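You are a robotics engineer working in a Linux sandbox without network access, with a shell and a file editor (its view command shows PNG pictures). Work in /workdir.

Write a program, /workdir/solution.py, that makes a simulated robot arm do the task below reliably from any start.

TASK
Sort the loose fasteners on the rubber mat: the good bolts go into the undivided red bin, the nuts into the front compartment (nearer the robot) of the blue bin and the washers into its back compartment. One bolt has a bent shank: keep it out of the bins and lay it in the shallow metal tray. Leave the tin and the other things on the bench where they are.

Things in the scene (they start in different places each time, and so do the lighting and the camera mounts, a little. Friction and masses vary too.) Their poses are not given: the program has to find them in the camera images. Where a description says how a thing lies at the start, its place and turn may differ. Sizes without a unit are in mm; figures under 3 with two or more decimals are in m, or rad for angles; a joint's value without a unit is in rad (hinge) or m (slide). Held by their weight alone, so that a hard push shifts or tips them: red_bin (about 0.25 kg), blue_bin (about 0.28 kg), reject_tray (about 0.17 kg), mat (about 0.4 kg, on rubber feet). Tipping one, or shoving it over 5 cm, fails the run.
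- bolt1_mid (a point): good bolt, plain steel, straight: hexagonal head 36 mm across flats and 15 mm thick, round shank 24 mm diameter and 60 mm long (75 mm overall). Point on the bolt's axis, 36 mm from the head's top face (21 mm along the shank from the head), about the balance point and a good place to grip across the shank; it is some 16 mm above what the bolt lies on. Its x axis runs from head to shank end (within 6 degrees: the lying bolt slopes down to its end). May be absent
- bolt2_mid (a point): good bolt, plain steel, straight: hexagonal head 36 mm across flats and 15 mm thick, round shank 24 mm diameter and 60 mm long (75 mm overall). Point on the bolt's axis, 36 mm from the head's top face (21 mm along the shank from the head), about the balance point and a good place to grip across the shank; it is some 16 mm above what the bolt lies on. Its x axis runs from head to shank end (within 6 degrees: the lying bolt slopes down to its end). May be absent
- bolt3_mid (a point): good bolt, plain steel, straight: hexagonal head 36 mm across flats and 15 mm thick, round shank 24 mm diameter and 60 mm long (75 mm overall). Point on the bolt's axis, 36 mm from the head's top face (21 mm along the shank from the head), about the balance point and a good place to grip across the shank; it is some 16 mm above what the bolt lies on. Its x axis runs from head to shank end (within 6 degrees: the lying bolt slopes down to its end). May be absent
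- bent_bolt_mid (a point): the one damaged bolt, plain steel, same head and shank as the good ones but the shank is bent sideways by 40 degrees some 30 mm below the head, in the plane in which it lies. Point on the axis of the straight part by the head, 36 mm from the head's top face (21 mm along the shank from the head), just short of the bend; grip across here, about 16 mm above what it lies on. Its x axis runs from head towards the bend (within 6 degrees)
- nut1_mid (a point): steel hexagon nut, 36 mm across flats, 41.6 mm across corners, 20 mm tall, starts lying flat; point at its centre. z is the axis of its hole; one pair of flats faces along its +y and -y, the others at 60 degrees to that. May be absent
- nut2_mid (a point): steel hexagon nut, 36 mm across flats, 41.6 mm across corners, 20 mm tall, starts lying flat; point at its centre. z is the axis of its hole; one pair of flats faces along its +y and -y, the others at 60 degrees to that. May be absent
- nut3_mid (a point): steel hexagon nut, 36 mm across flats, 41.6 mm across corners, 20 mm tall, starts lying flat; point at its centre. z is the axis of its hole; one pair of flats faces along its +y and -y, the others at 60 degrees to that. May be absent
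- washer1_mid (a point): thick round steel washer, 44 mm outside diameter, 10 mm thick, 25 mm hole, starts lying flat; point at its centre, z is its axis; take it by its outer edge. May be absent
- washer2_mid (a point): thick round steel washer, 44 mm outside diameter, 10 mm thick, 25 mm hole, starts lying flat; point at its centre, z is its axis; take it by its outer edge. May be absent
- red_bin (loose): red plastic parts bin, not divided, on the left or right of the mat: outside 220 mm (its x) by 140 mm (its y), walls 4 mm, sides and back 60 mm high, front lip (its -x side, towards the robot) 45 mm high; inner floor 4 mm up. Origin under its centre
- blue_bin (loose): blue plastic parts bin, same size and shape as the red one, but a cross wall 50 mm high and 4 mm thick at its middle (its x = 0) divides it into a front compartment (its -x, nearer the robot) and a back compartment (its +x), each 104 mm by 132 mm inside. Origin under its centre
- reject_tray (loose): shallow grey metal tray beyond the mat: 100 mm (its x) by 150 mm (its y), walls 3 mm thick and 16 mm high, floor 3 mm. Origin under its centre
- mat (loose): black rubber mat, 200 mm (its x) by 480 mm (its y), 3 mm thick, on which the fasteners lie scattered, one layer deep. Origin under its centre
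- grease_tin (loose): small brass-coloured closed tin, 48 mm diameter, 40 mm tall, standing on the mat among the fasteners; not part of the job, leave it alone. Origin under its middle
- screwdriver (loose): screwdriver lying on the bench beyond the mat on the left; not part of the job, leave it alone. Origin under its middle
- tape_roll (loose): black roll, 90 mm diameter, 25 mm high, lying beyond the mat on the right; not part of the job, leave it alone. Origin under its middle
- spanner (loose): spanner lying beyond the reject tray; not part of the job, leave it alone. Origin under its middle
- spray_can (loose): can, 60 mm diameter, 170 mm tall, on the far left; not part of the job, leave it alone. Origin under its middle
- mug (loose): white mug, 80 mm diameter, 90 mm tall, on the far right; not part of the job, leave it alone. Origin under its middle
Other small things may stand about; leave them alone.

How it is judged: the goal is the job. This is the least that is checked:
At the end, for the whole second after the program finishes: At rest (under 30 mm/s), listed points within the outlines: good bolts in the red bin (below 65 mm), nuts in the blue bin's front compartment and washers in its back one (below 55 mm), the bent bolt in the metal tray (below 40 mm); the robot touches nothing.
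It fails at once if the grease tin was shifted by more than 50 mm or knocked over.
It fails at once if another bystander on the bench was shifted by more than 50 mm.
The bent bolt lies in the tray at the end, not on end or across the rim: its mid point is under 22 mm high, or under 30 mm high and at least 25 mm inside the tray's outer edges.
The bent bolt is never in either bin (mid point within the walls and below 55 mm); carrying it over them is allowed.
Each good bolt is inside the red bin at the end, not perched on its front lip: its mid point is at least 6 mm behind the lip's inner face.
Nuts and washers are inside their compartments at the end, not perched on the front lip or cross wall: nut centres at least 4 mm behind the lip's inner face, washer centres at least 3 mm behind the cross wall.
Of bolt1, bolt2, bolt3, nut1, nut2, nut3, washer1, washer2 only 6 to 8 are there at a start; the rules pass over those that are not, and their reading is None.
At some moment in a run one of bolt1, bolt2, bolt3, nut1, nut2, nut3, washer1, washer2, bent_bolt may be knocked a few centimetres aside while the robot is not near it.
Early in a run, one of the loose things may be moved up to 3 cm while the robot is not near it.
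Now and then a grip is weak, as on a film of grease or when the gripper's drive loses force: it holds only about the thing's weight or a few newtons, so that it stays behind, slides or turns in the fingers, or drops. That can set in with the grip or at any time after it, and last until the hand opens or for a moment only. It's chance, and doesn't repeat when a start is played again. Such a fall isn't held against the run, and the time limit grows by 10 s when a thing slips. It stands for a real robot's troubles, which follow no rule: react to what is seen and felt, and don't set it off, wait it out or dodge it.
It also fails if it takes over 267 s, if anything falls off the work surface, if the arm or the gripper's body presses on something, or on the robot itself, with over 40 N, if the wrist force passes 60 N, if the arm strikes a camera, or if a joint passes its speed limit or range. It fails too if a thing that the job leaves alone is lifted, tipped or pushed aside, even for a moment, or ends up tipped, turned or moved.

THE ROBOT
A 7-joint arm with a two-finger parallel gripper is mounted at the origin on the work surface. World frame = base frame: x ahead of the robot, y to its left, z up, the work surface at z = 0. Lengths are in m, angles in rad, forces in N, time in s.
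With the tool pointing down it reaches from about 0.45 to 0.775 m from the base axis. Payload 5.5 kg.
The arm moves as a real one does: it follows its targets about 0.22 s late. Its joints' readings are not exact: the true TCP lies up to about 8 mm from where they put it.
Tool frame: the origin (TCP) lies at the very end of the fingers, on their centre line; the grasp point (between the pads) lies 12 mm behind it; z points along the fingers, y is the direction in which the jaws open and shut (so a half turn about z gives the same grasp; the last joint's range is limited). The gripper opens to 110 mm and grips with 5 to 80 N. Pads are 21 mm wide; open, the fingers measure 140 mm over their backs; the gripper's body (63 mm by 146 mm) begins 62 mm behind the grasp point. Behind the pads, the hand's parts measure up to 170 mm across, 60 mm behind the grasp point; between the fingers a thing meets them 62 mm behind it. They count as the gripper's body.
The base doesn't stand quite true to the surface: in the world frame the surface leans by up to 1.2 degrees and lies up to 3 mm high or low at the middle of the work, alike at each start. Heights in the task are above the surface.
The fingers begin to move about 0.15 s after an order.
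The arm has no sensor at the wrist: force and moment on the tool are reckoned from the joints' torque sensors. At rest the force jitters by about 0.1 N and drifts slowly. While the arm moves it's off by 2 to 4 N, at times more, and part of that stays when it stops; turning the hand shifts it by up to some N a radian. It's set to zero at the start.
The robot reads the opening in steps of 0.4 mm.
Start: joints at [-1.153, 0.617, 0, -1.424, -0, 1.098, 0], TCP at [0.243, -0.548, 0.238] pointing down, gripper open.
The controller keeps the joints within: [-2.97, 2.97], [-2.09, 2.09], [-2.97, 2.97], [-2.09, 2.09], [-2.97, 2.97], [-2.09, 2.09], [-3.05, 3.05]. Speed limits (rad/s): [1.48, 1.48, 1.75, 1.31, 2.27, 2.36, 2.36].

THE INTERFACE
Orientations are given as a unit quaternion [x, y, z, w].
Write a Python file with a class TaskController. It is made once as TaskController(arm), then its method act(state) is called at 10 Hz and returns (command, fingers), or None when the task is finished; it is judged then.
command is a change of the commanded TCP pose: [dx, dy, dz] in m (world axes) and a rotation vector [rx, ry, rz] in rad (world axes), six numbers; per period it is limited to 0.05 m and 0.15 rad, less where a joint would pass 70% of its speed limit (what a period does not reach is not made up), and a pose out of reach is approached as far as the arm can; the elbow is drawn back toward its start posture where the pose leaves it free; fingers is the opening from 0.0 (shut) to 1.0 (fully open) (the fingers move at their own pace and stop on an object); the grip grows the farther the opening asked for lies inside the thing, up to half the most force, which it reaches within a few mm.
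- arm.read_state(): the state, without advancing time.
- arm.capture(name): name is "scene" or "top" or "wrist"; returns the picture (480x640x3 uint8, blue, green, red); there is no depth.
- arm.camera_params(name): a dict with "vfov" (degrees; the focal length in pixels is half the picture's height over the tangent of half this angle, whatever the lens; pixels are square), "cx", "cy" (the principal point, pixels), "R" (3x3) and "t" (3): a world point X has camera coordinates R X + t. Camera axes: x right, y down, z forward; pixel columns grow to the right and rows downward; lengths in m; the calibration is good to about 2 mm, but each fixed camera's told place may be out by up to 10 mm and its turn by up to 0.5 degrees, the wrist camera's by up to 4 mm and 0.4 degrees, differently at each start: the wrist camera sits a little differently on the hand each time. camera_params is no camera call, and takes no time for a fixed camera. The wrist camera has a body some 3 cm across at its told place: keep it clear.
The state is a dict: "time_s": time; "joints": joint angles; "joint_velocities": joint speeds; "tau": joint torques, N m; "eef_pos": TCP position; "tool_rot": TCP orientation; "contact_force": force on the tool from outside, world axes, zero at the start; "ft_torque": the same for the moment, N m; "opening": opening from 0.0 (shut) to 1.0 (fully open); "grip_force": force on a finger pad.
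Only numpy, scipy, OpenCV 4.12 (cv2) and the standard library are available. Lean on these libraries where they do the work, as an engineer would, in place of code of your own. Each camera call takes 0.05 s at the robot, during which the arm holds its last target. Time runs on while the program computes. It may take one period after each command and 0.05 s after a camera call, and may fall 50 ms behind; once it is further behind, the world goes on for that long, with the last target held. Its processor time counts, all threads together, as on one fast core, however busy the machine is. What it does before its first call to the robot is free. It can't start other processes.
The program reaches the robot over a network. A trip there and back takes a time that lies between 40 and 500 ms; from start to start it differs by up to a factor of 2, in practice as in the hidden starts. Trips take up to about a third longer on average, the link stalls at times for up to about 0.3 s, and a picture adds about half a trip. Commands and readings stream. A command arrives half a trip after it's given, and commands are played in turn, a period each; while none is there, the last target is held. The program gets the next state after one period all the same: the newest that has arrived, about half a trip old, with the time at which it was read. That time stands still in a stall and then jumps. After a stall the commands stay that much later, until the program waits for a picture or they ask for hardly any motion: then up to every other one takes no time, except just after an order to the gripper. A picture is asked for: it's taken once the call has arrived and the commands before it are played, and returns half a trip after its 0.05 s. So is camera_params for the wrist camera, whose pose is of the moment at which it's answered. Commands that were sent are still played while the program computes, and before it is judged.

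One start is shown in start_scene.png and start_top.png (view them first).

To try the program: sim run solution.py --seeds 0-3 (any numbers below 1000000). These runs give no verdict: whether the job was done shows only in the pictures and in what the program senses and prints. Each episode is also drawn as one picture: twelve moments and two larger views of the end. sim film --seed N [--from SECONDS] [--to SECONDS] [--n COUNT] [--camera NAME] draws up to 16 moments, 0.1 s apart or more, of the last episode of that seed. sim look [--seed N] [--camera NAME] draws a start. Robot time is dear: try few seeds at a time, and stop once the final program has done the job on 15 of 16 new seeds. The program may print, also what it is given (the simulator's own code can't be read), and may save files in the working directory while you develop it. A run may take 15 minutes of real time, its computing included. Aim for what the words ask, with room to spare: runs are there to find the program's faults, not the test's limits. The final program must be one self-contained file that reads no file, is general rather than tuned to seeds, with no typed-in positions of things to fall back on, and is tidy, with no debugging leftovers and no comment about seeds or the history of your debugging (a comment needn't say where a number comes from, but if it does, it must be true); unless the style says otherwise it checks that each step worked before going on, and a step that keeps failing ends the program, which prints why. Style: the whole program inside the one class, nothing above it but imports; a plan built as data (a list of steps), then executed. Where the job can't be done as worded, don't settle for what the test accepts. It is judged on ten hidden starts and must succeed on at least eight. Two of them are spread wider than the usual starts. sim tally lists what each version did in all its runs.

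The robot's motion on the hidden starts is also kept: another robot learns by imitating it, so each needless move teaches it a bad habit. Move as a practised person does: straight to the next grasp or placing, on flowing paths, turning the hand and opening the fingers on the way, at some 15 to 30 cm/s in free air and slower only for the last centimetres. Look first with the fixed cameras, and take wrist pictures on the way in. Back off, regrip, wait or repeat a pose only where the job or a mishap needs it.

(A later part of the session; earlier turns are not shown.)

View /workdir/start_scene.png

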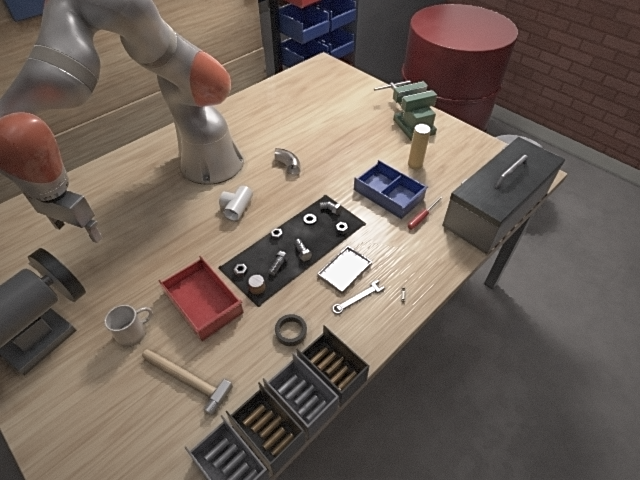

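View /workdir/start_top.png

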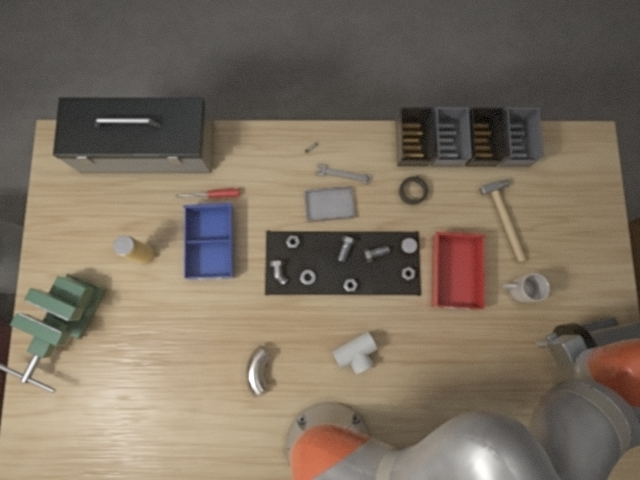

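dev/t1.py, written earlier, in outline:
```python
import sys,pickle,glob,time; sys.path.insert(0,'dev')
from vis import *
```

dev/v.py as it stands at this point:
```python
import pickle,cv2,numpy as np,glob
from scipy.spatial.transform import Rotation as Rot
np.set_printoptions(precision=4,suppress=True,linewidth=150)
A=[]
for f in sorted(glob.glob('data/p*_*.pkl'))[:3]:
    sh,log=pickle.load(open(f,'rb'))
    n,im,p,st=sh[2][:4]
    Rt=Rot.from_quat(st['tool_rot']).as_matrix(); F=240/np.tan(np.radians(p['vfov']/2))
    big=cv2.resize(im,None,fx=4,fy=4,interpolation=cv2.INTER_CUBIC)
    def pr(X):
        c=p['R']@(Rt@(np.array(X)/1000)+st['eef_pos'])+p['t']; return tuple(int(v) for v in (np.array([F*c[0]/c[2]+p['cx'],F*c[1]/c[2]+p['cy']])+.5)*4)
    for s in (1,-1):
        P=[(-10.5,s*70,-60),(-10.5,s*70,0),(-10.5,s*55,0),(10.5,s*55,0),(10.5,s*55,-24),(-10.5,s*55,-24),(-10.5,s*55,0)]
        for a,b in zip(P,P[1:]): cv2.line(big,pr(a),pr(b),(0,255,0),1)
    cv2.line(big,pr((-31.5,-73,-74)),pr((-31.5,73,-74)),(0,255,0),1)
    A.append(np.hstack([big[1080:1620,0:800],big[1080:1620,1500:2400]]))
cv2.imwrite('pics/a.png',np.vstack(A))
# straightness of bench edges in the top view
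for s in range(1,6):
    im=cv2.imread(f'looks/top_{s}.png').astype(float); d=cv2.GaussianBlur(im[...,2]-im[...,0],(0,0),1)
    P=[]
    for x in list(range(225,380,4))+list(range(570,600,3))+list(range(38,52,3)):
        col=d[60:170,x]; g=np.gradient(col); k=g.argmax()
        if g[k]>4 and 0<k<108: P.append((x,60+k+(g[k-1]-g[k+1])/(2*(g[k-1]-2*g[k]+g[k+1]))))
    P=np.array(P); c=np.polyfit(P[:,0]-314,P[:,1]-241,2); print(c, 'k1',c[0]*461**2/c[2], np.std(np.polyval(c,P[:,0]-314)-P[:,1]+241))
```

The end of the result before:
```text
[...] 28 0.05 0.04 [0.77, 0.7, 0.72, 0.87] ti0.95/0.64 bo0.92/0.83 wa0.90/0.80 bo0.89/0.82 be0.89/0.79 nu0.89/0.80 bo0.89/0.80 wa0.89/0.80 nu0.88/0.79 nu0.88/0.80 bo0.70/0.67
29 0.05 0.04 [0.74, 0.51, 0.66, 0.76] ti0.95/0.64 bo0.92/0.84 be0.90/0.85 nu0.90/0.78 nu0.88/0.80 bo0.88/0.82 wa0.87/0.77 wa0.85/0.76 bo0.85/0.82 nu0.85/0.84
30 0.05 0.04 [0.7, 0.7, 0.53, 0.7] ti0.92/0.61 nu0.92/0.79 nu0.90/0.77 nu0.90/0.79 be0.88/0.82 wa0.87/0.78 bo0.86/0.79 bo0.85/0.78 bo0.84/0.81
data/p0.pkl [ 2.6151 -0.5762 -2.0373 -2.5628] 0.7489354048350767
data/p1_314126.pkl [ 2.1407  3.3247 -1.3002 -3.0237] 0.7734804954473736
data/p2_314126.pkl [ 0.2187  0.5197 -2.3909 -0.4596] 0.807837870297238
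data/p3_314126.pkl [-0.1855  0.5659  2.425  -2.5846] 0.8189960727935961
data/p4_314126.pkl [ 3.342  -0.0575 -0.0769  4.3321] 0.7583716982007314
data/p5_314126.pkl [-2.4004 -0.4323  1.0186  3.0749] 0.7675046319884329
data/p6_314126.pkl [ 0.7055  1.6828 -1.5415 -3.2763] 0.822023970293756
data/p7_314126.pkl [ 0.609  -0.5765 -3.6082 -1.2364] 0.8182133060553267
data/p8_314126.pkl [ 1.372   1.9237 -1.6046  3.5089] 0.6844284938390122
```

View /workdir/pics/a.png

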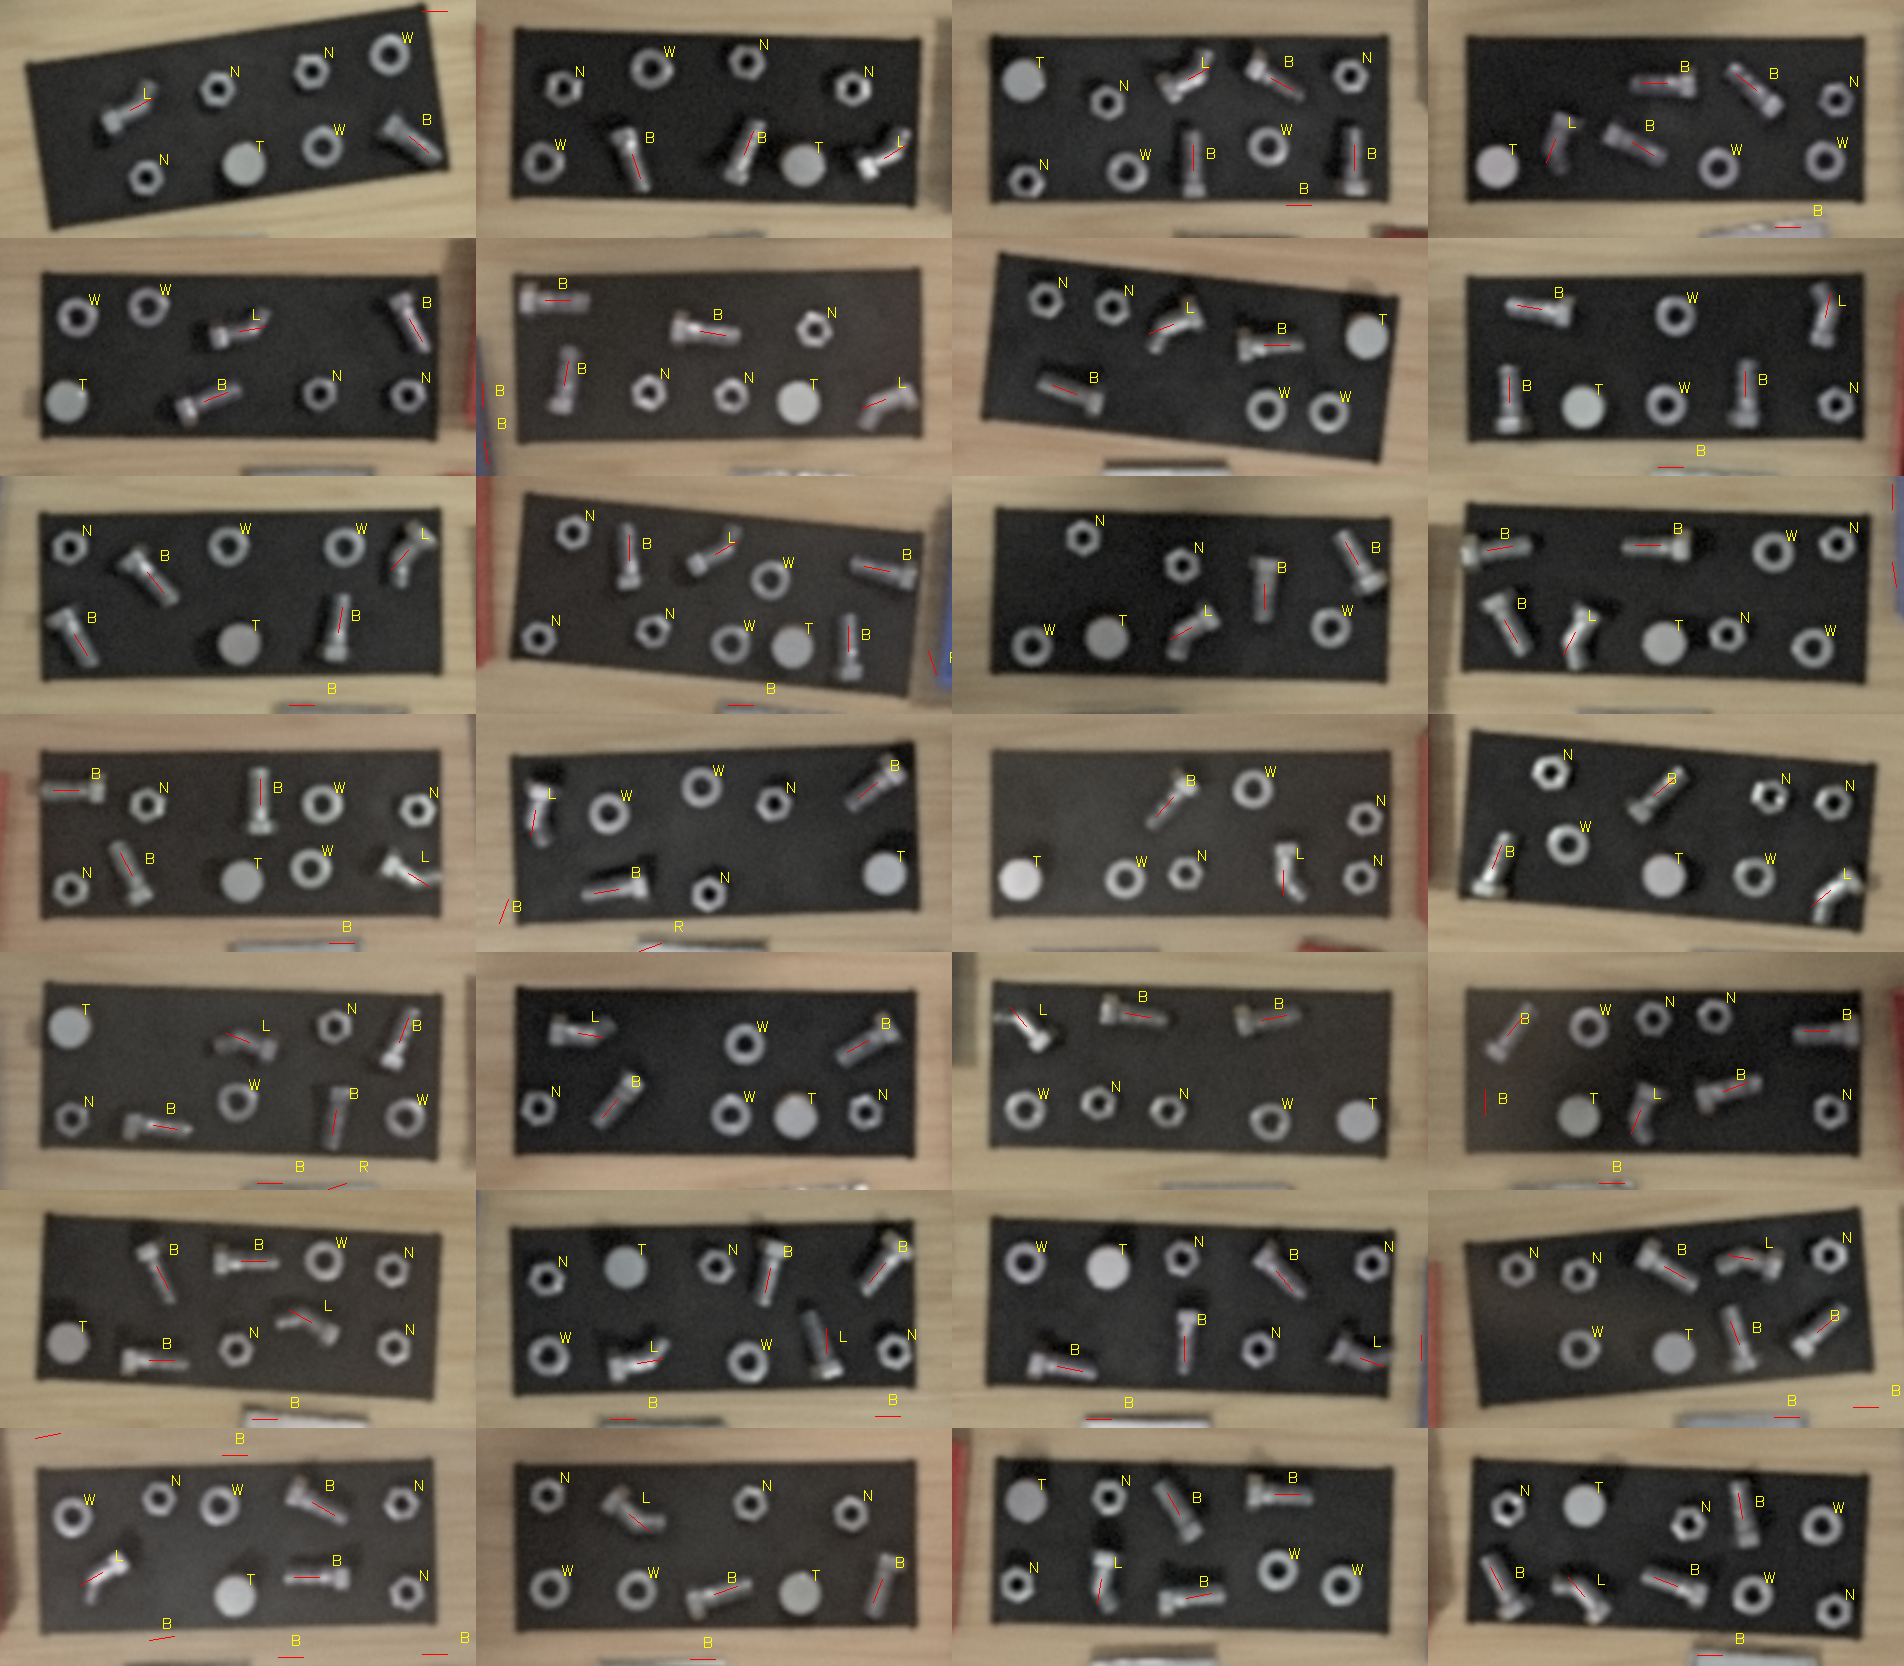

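```bash
cd /workdir; cat > dev/t2.py <<'E'
from t1 import *
A=[];T=[]
for f in sorted(glob.glob('data/p*_*.pkl')):
    sh,log=pickle.load(open(f,'rb'))
    n,im,p,st=sh[2][:4]; Rt=Rotation.from_quat(st['tool_rot']).as_matrix()
    Pc=c.lens(p)@np.c_[p['R']@Rt,p['R']@st['eef_pos']+p['t']]
    d=c.calibrate_wrist(im,Pc,0.11*st['opening'])[0]
    M=np.eye(4); M[:3,:3]=Rotation.from_euler('z',d[3]).as_matrix(); M[:3,3]=d[:3]; Pc=Pc@M
    def cam(st):
        R=Rotation.from_quat(st['tool_rot']).as_matrix(); M=np.eye(4); M[:3,:3]=R.T; M[:3,3]=-R.T@st['eef_pos']; return Pc@M
    hid=np.zeros((480,640),np.uint8)
    for s in (1,-1): cv2.fillConvexPoly(hid,cv2.convexHull(np.int32(c.project(Pc,c.cuboid((-.0115,.0115),(s*.032,s*.049),(-.07,.001))))),1)
    hid[int(c.project(Pc,np.array([[-.0315,0,-.059]]))[0,1]):]=1
    row=[];Z=[]
    for k in (4,6,8):
        n,im,p,st,s0,s1=sh[k]; P=cam(s1); t=time.time()
        corner=np.r_[st['eef_pos'][:2]-(.1,.16),.018]; im2=im*(1-hid[...,None])
        v=c.rectify(im2,P,corner,(100,160),c.CELL); found=c.match_parts(c.steel_map(v),corner); t1=time.time()
        shade=np.sqrt(np.float32(cv2.GaussianBlur(im,(0,0),.8).min(2))/255); vis=im.copy()
        _,imm,_,_,m0,m1=sh[k-1]; shm=np.sqrt(np.float32(cv2.GaussianBlur(imm,(0,0),.8).min(2))/255)
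        for r in found:
            res=[]
            for h in r[:3]:
                if h['score']<r[0]['score']-.12: continue
                pose=h['pose'].copy(); pose[2]=.003; m=c.models[h['model']]
                ring='hole' in m or h['model']=='tin'
                top=m['solids'][0][:,2].mean()+.003; C=-np.linalg.solve(P[:,:3],P[:,3]); pose[:2]=C[:2]+(pose[:2]-C[:2])*(C[2]-top)/(C[2]-.018)
                q,cov,sup=c.fit_edges(shade,P,c.outline(P,m,pose),pose,(.005,.005,.01 if ring else .003,.15),(6,3,2,2),hid)
                res.append((sup+h['score'],sup,h,q,cov))
            res.sort(key=lambda x:-x[0]); _,sup,h,q,cov=res[0]
            draw(vis,P,h['model'],q,(0,255,0)); u=c.project(P,q[None,:3])[0]
            for j,x in enumerate(res): cv2.putText(vis,'%s %.2f %.2f z%.1f'%(x[2]['model'][:6],x[2]['score'],x[1],x[3][2]*1e3),(int(u[0])-55,int(u[1])-45-13*j),0,.42,(0,255,255))
            if sup>.7 and h['model'] in('nut','washer','tin'):
                Z.append((h['model'],q[:3],cov[2,2]**.5,u))
                if np.hypot(*(u-(320,240)))<150:
                    m=c.models[h['model']]; Pm=cam(m1); qm,_,sm=c.fit_edges(shm,Pm,c.outline(Pm,m,q),q,(.005,.005,.01,.15),(10,5,3,2,2),hid)
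                    if sm>.7: 
                        at=m1['eef_pos']+q[:3]-qm[:3]; T.append(np.r_[m1['time_s']-m0['time_s'],(np.array([m0['eef_pos'],at,m1['eef_pos']])-s1['eef_pos'])[:,1]*1e3, (np.array([m0['eef_pos'],at,m1['eef_pos']])-s1['eef_pos'])[:,2]*1e3])
        row.append(vis[100:400])
    A.append(np.hstack(row))
    X=np.array([[1,z[1][0]-.55,z[1][1],z[0]=='nut',z[0]=='tin'] for z in Z],float); y=np.array([z[1][2] for z in Z])*1e3
    co=np.linalg.solve(X.T@X+np.diag([0,1e-4,1e-4,1e-3,1e-3]),X.T@y); print(f,'%.3f'%(t1-t),co,' '.join('%s%.1f(%.1f)'%(z[0][0],r,z[2]*1e3) for z,r in zip(Z,y-X@co)))
print(np.round(T,2))
cv2.imwrite('pics/a.png',np.vstack(A[:4]));cv2.imwrite('pics/b.png',np.vstack(A[4:]))
E
OPENBLAS_NUM_THREADS=1 python3 dev/t2.py
```

View /workdir/pics/a.png

View /workdir/pics/b.png

```text
data/p1_314126.pkl 0.015 [  8.5832   5.7582  10.7645   0.1193 -12.4242] n-0.6(1.2) n0.6(1.2) t0.2(1.0) w0.5(1.0) w-0.5(1.0) t-0.2(0.8)
data/p2_314126.pkl 0.019 [ 9.2247 -9.5022 -2.1419 -2.1951  0.    ] n-1.1(1.1) w-0.0(0.9) n1.1(1.2) w0.0(1.0)
data/p3_314126.pkl 0.018 [ 8.0215 14.7194 12.6592  0.     -9.0749] t-0.0(1.2) w0.9(1.0) w0.0(1.0) w-0.9(1.0)
data/p4_314126.pkl 0.021 [  6.0589   0.4189 -22.4444   0.      -7.4191] w0.0(0.9) t-0.0(0.8)
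data/p5_314126.pkl 0.013 [ 4.0327 -4.354  41.869  -2.5095  2.5095] t0.0(0.9) n-0.9(1.3) n0.8(1.3) n0.1(1.3)
data/p6_314126.pkl 0.013 [ 5.562  -0.6428 15.4244  0.      0.    ] w-0.0(0.9) w0.0(0.9)
data/p7_314126.pkl 0.008 [  0.7422   8.6544 -42.9776   2.6586  -2.6586] n0.9(1.2) n0.1(1.2) n-0.9(1.2) t-0.0(0.8)
data/p8_314126.pkl 0.011 [  8.4367  -4.5843   5.0876  -1.2257 -11.4363] t-0.1(0.8) w-0.7(0.9) w0.7(0.9) t0.0(0.8) n-0.0(1.2)
[[  0.13 -26.22 -18.05 -10.28   0.01  -0.29   0.01]
 [  0.13 -26.22 -18.65 -10.28   0.01  -0.99   0.01]
 [  0.12 -26.34 -17.97 -11.09  -0.    -0.38   0.  ]
 [  0.12 -26.34 -19.05 -11.09  -0.     0.28   0.  ]
 [  0.16 -19.1  -11.93  -6.39  22.19  13.56   7.51]
 [  0.17 -30.1  -17.92  -9.61   0.02  -0.34   0.01]
 [  0.22 -40.18 -17.97 -10.36   0.01  -0.54   0.01]
 [  0.19 -23.59 -12.59  -6.86  27.4   14.08   8.05]
 [  0.15 -27.62 -18.05  -9.67   0.    -0.39   0.  ]
 [  0.15 -18.25 -12.12  -6.39  21.21  13.53   7.51]
 [  0.15 -27.62 -19.93  -9.66   0.01  -0.49   0.  ]
 [  0.14 -18.25 -12.98  -6.86  21.21  14.2    8.05]
 [  0.13 -26.15 -18.43 -10.28   0.01  -0.52   0.01]
 [  0.13 -26.35 -18.49 -10.35  -0.     0.29  -0.01]
 [  0.13 -26.35 -18.58 -10.35  -0.     1.59  -0.01]
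 [  0.18 -29.65 -17.72  -8.9    0.    -0.42  -0.  ]
 [  0.32 -36.56 -11.37  -5.95  42.42  12.71   7.  ]
 [  0.32 -36.56 -12.25  -5.95  42.42  15.6    7.  ]
 [  0.17 -30.11 -18.47  -9.62   0.01  -0.63   0.  ]
 [  0.17 -30.11 -18.85  -9.62   0.01  -1.02   0.  ]
 [  0.32 -39.7  -12.94  -6.84  46.08  15.13   8.04]
 [  0.13 -26.21 -18.2  -10.29   0.01  -0.93   0.01]
 [  0.13 -26.21 -19.78 -10.29   0.01  -0.48   0.01]
 [  0.13 -26.34 -18.25 -10.34   0.    -0.94  -0.  ]]
```

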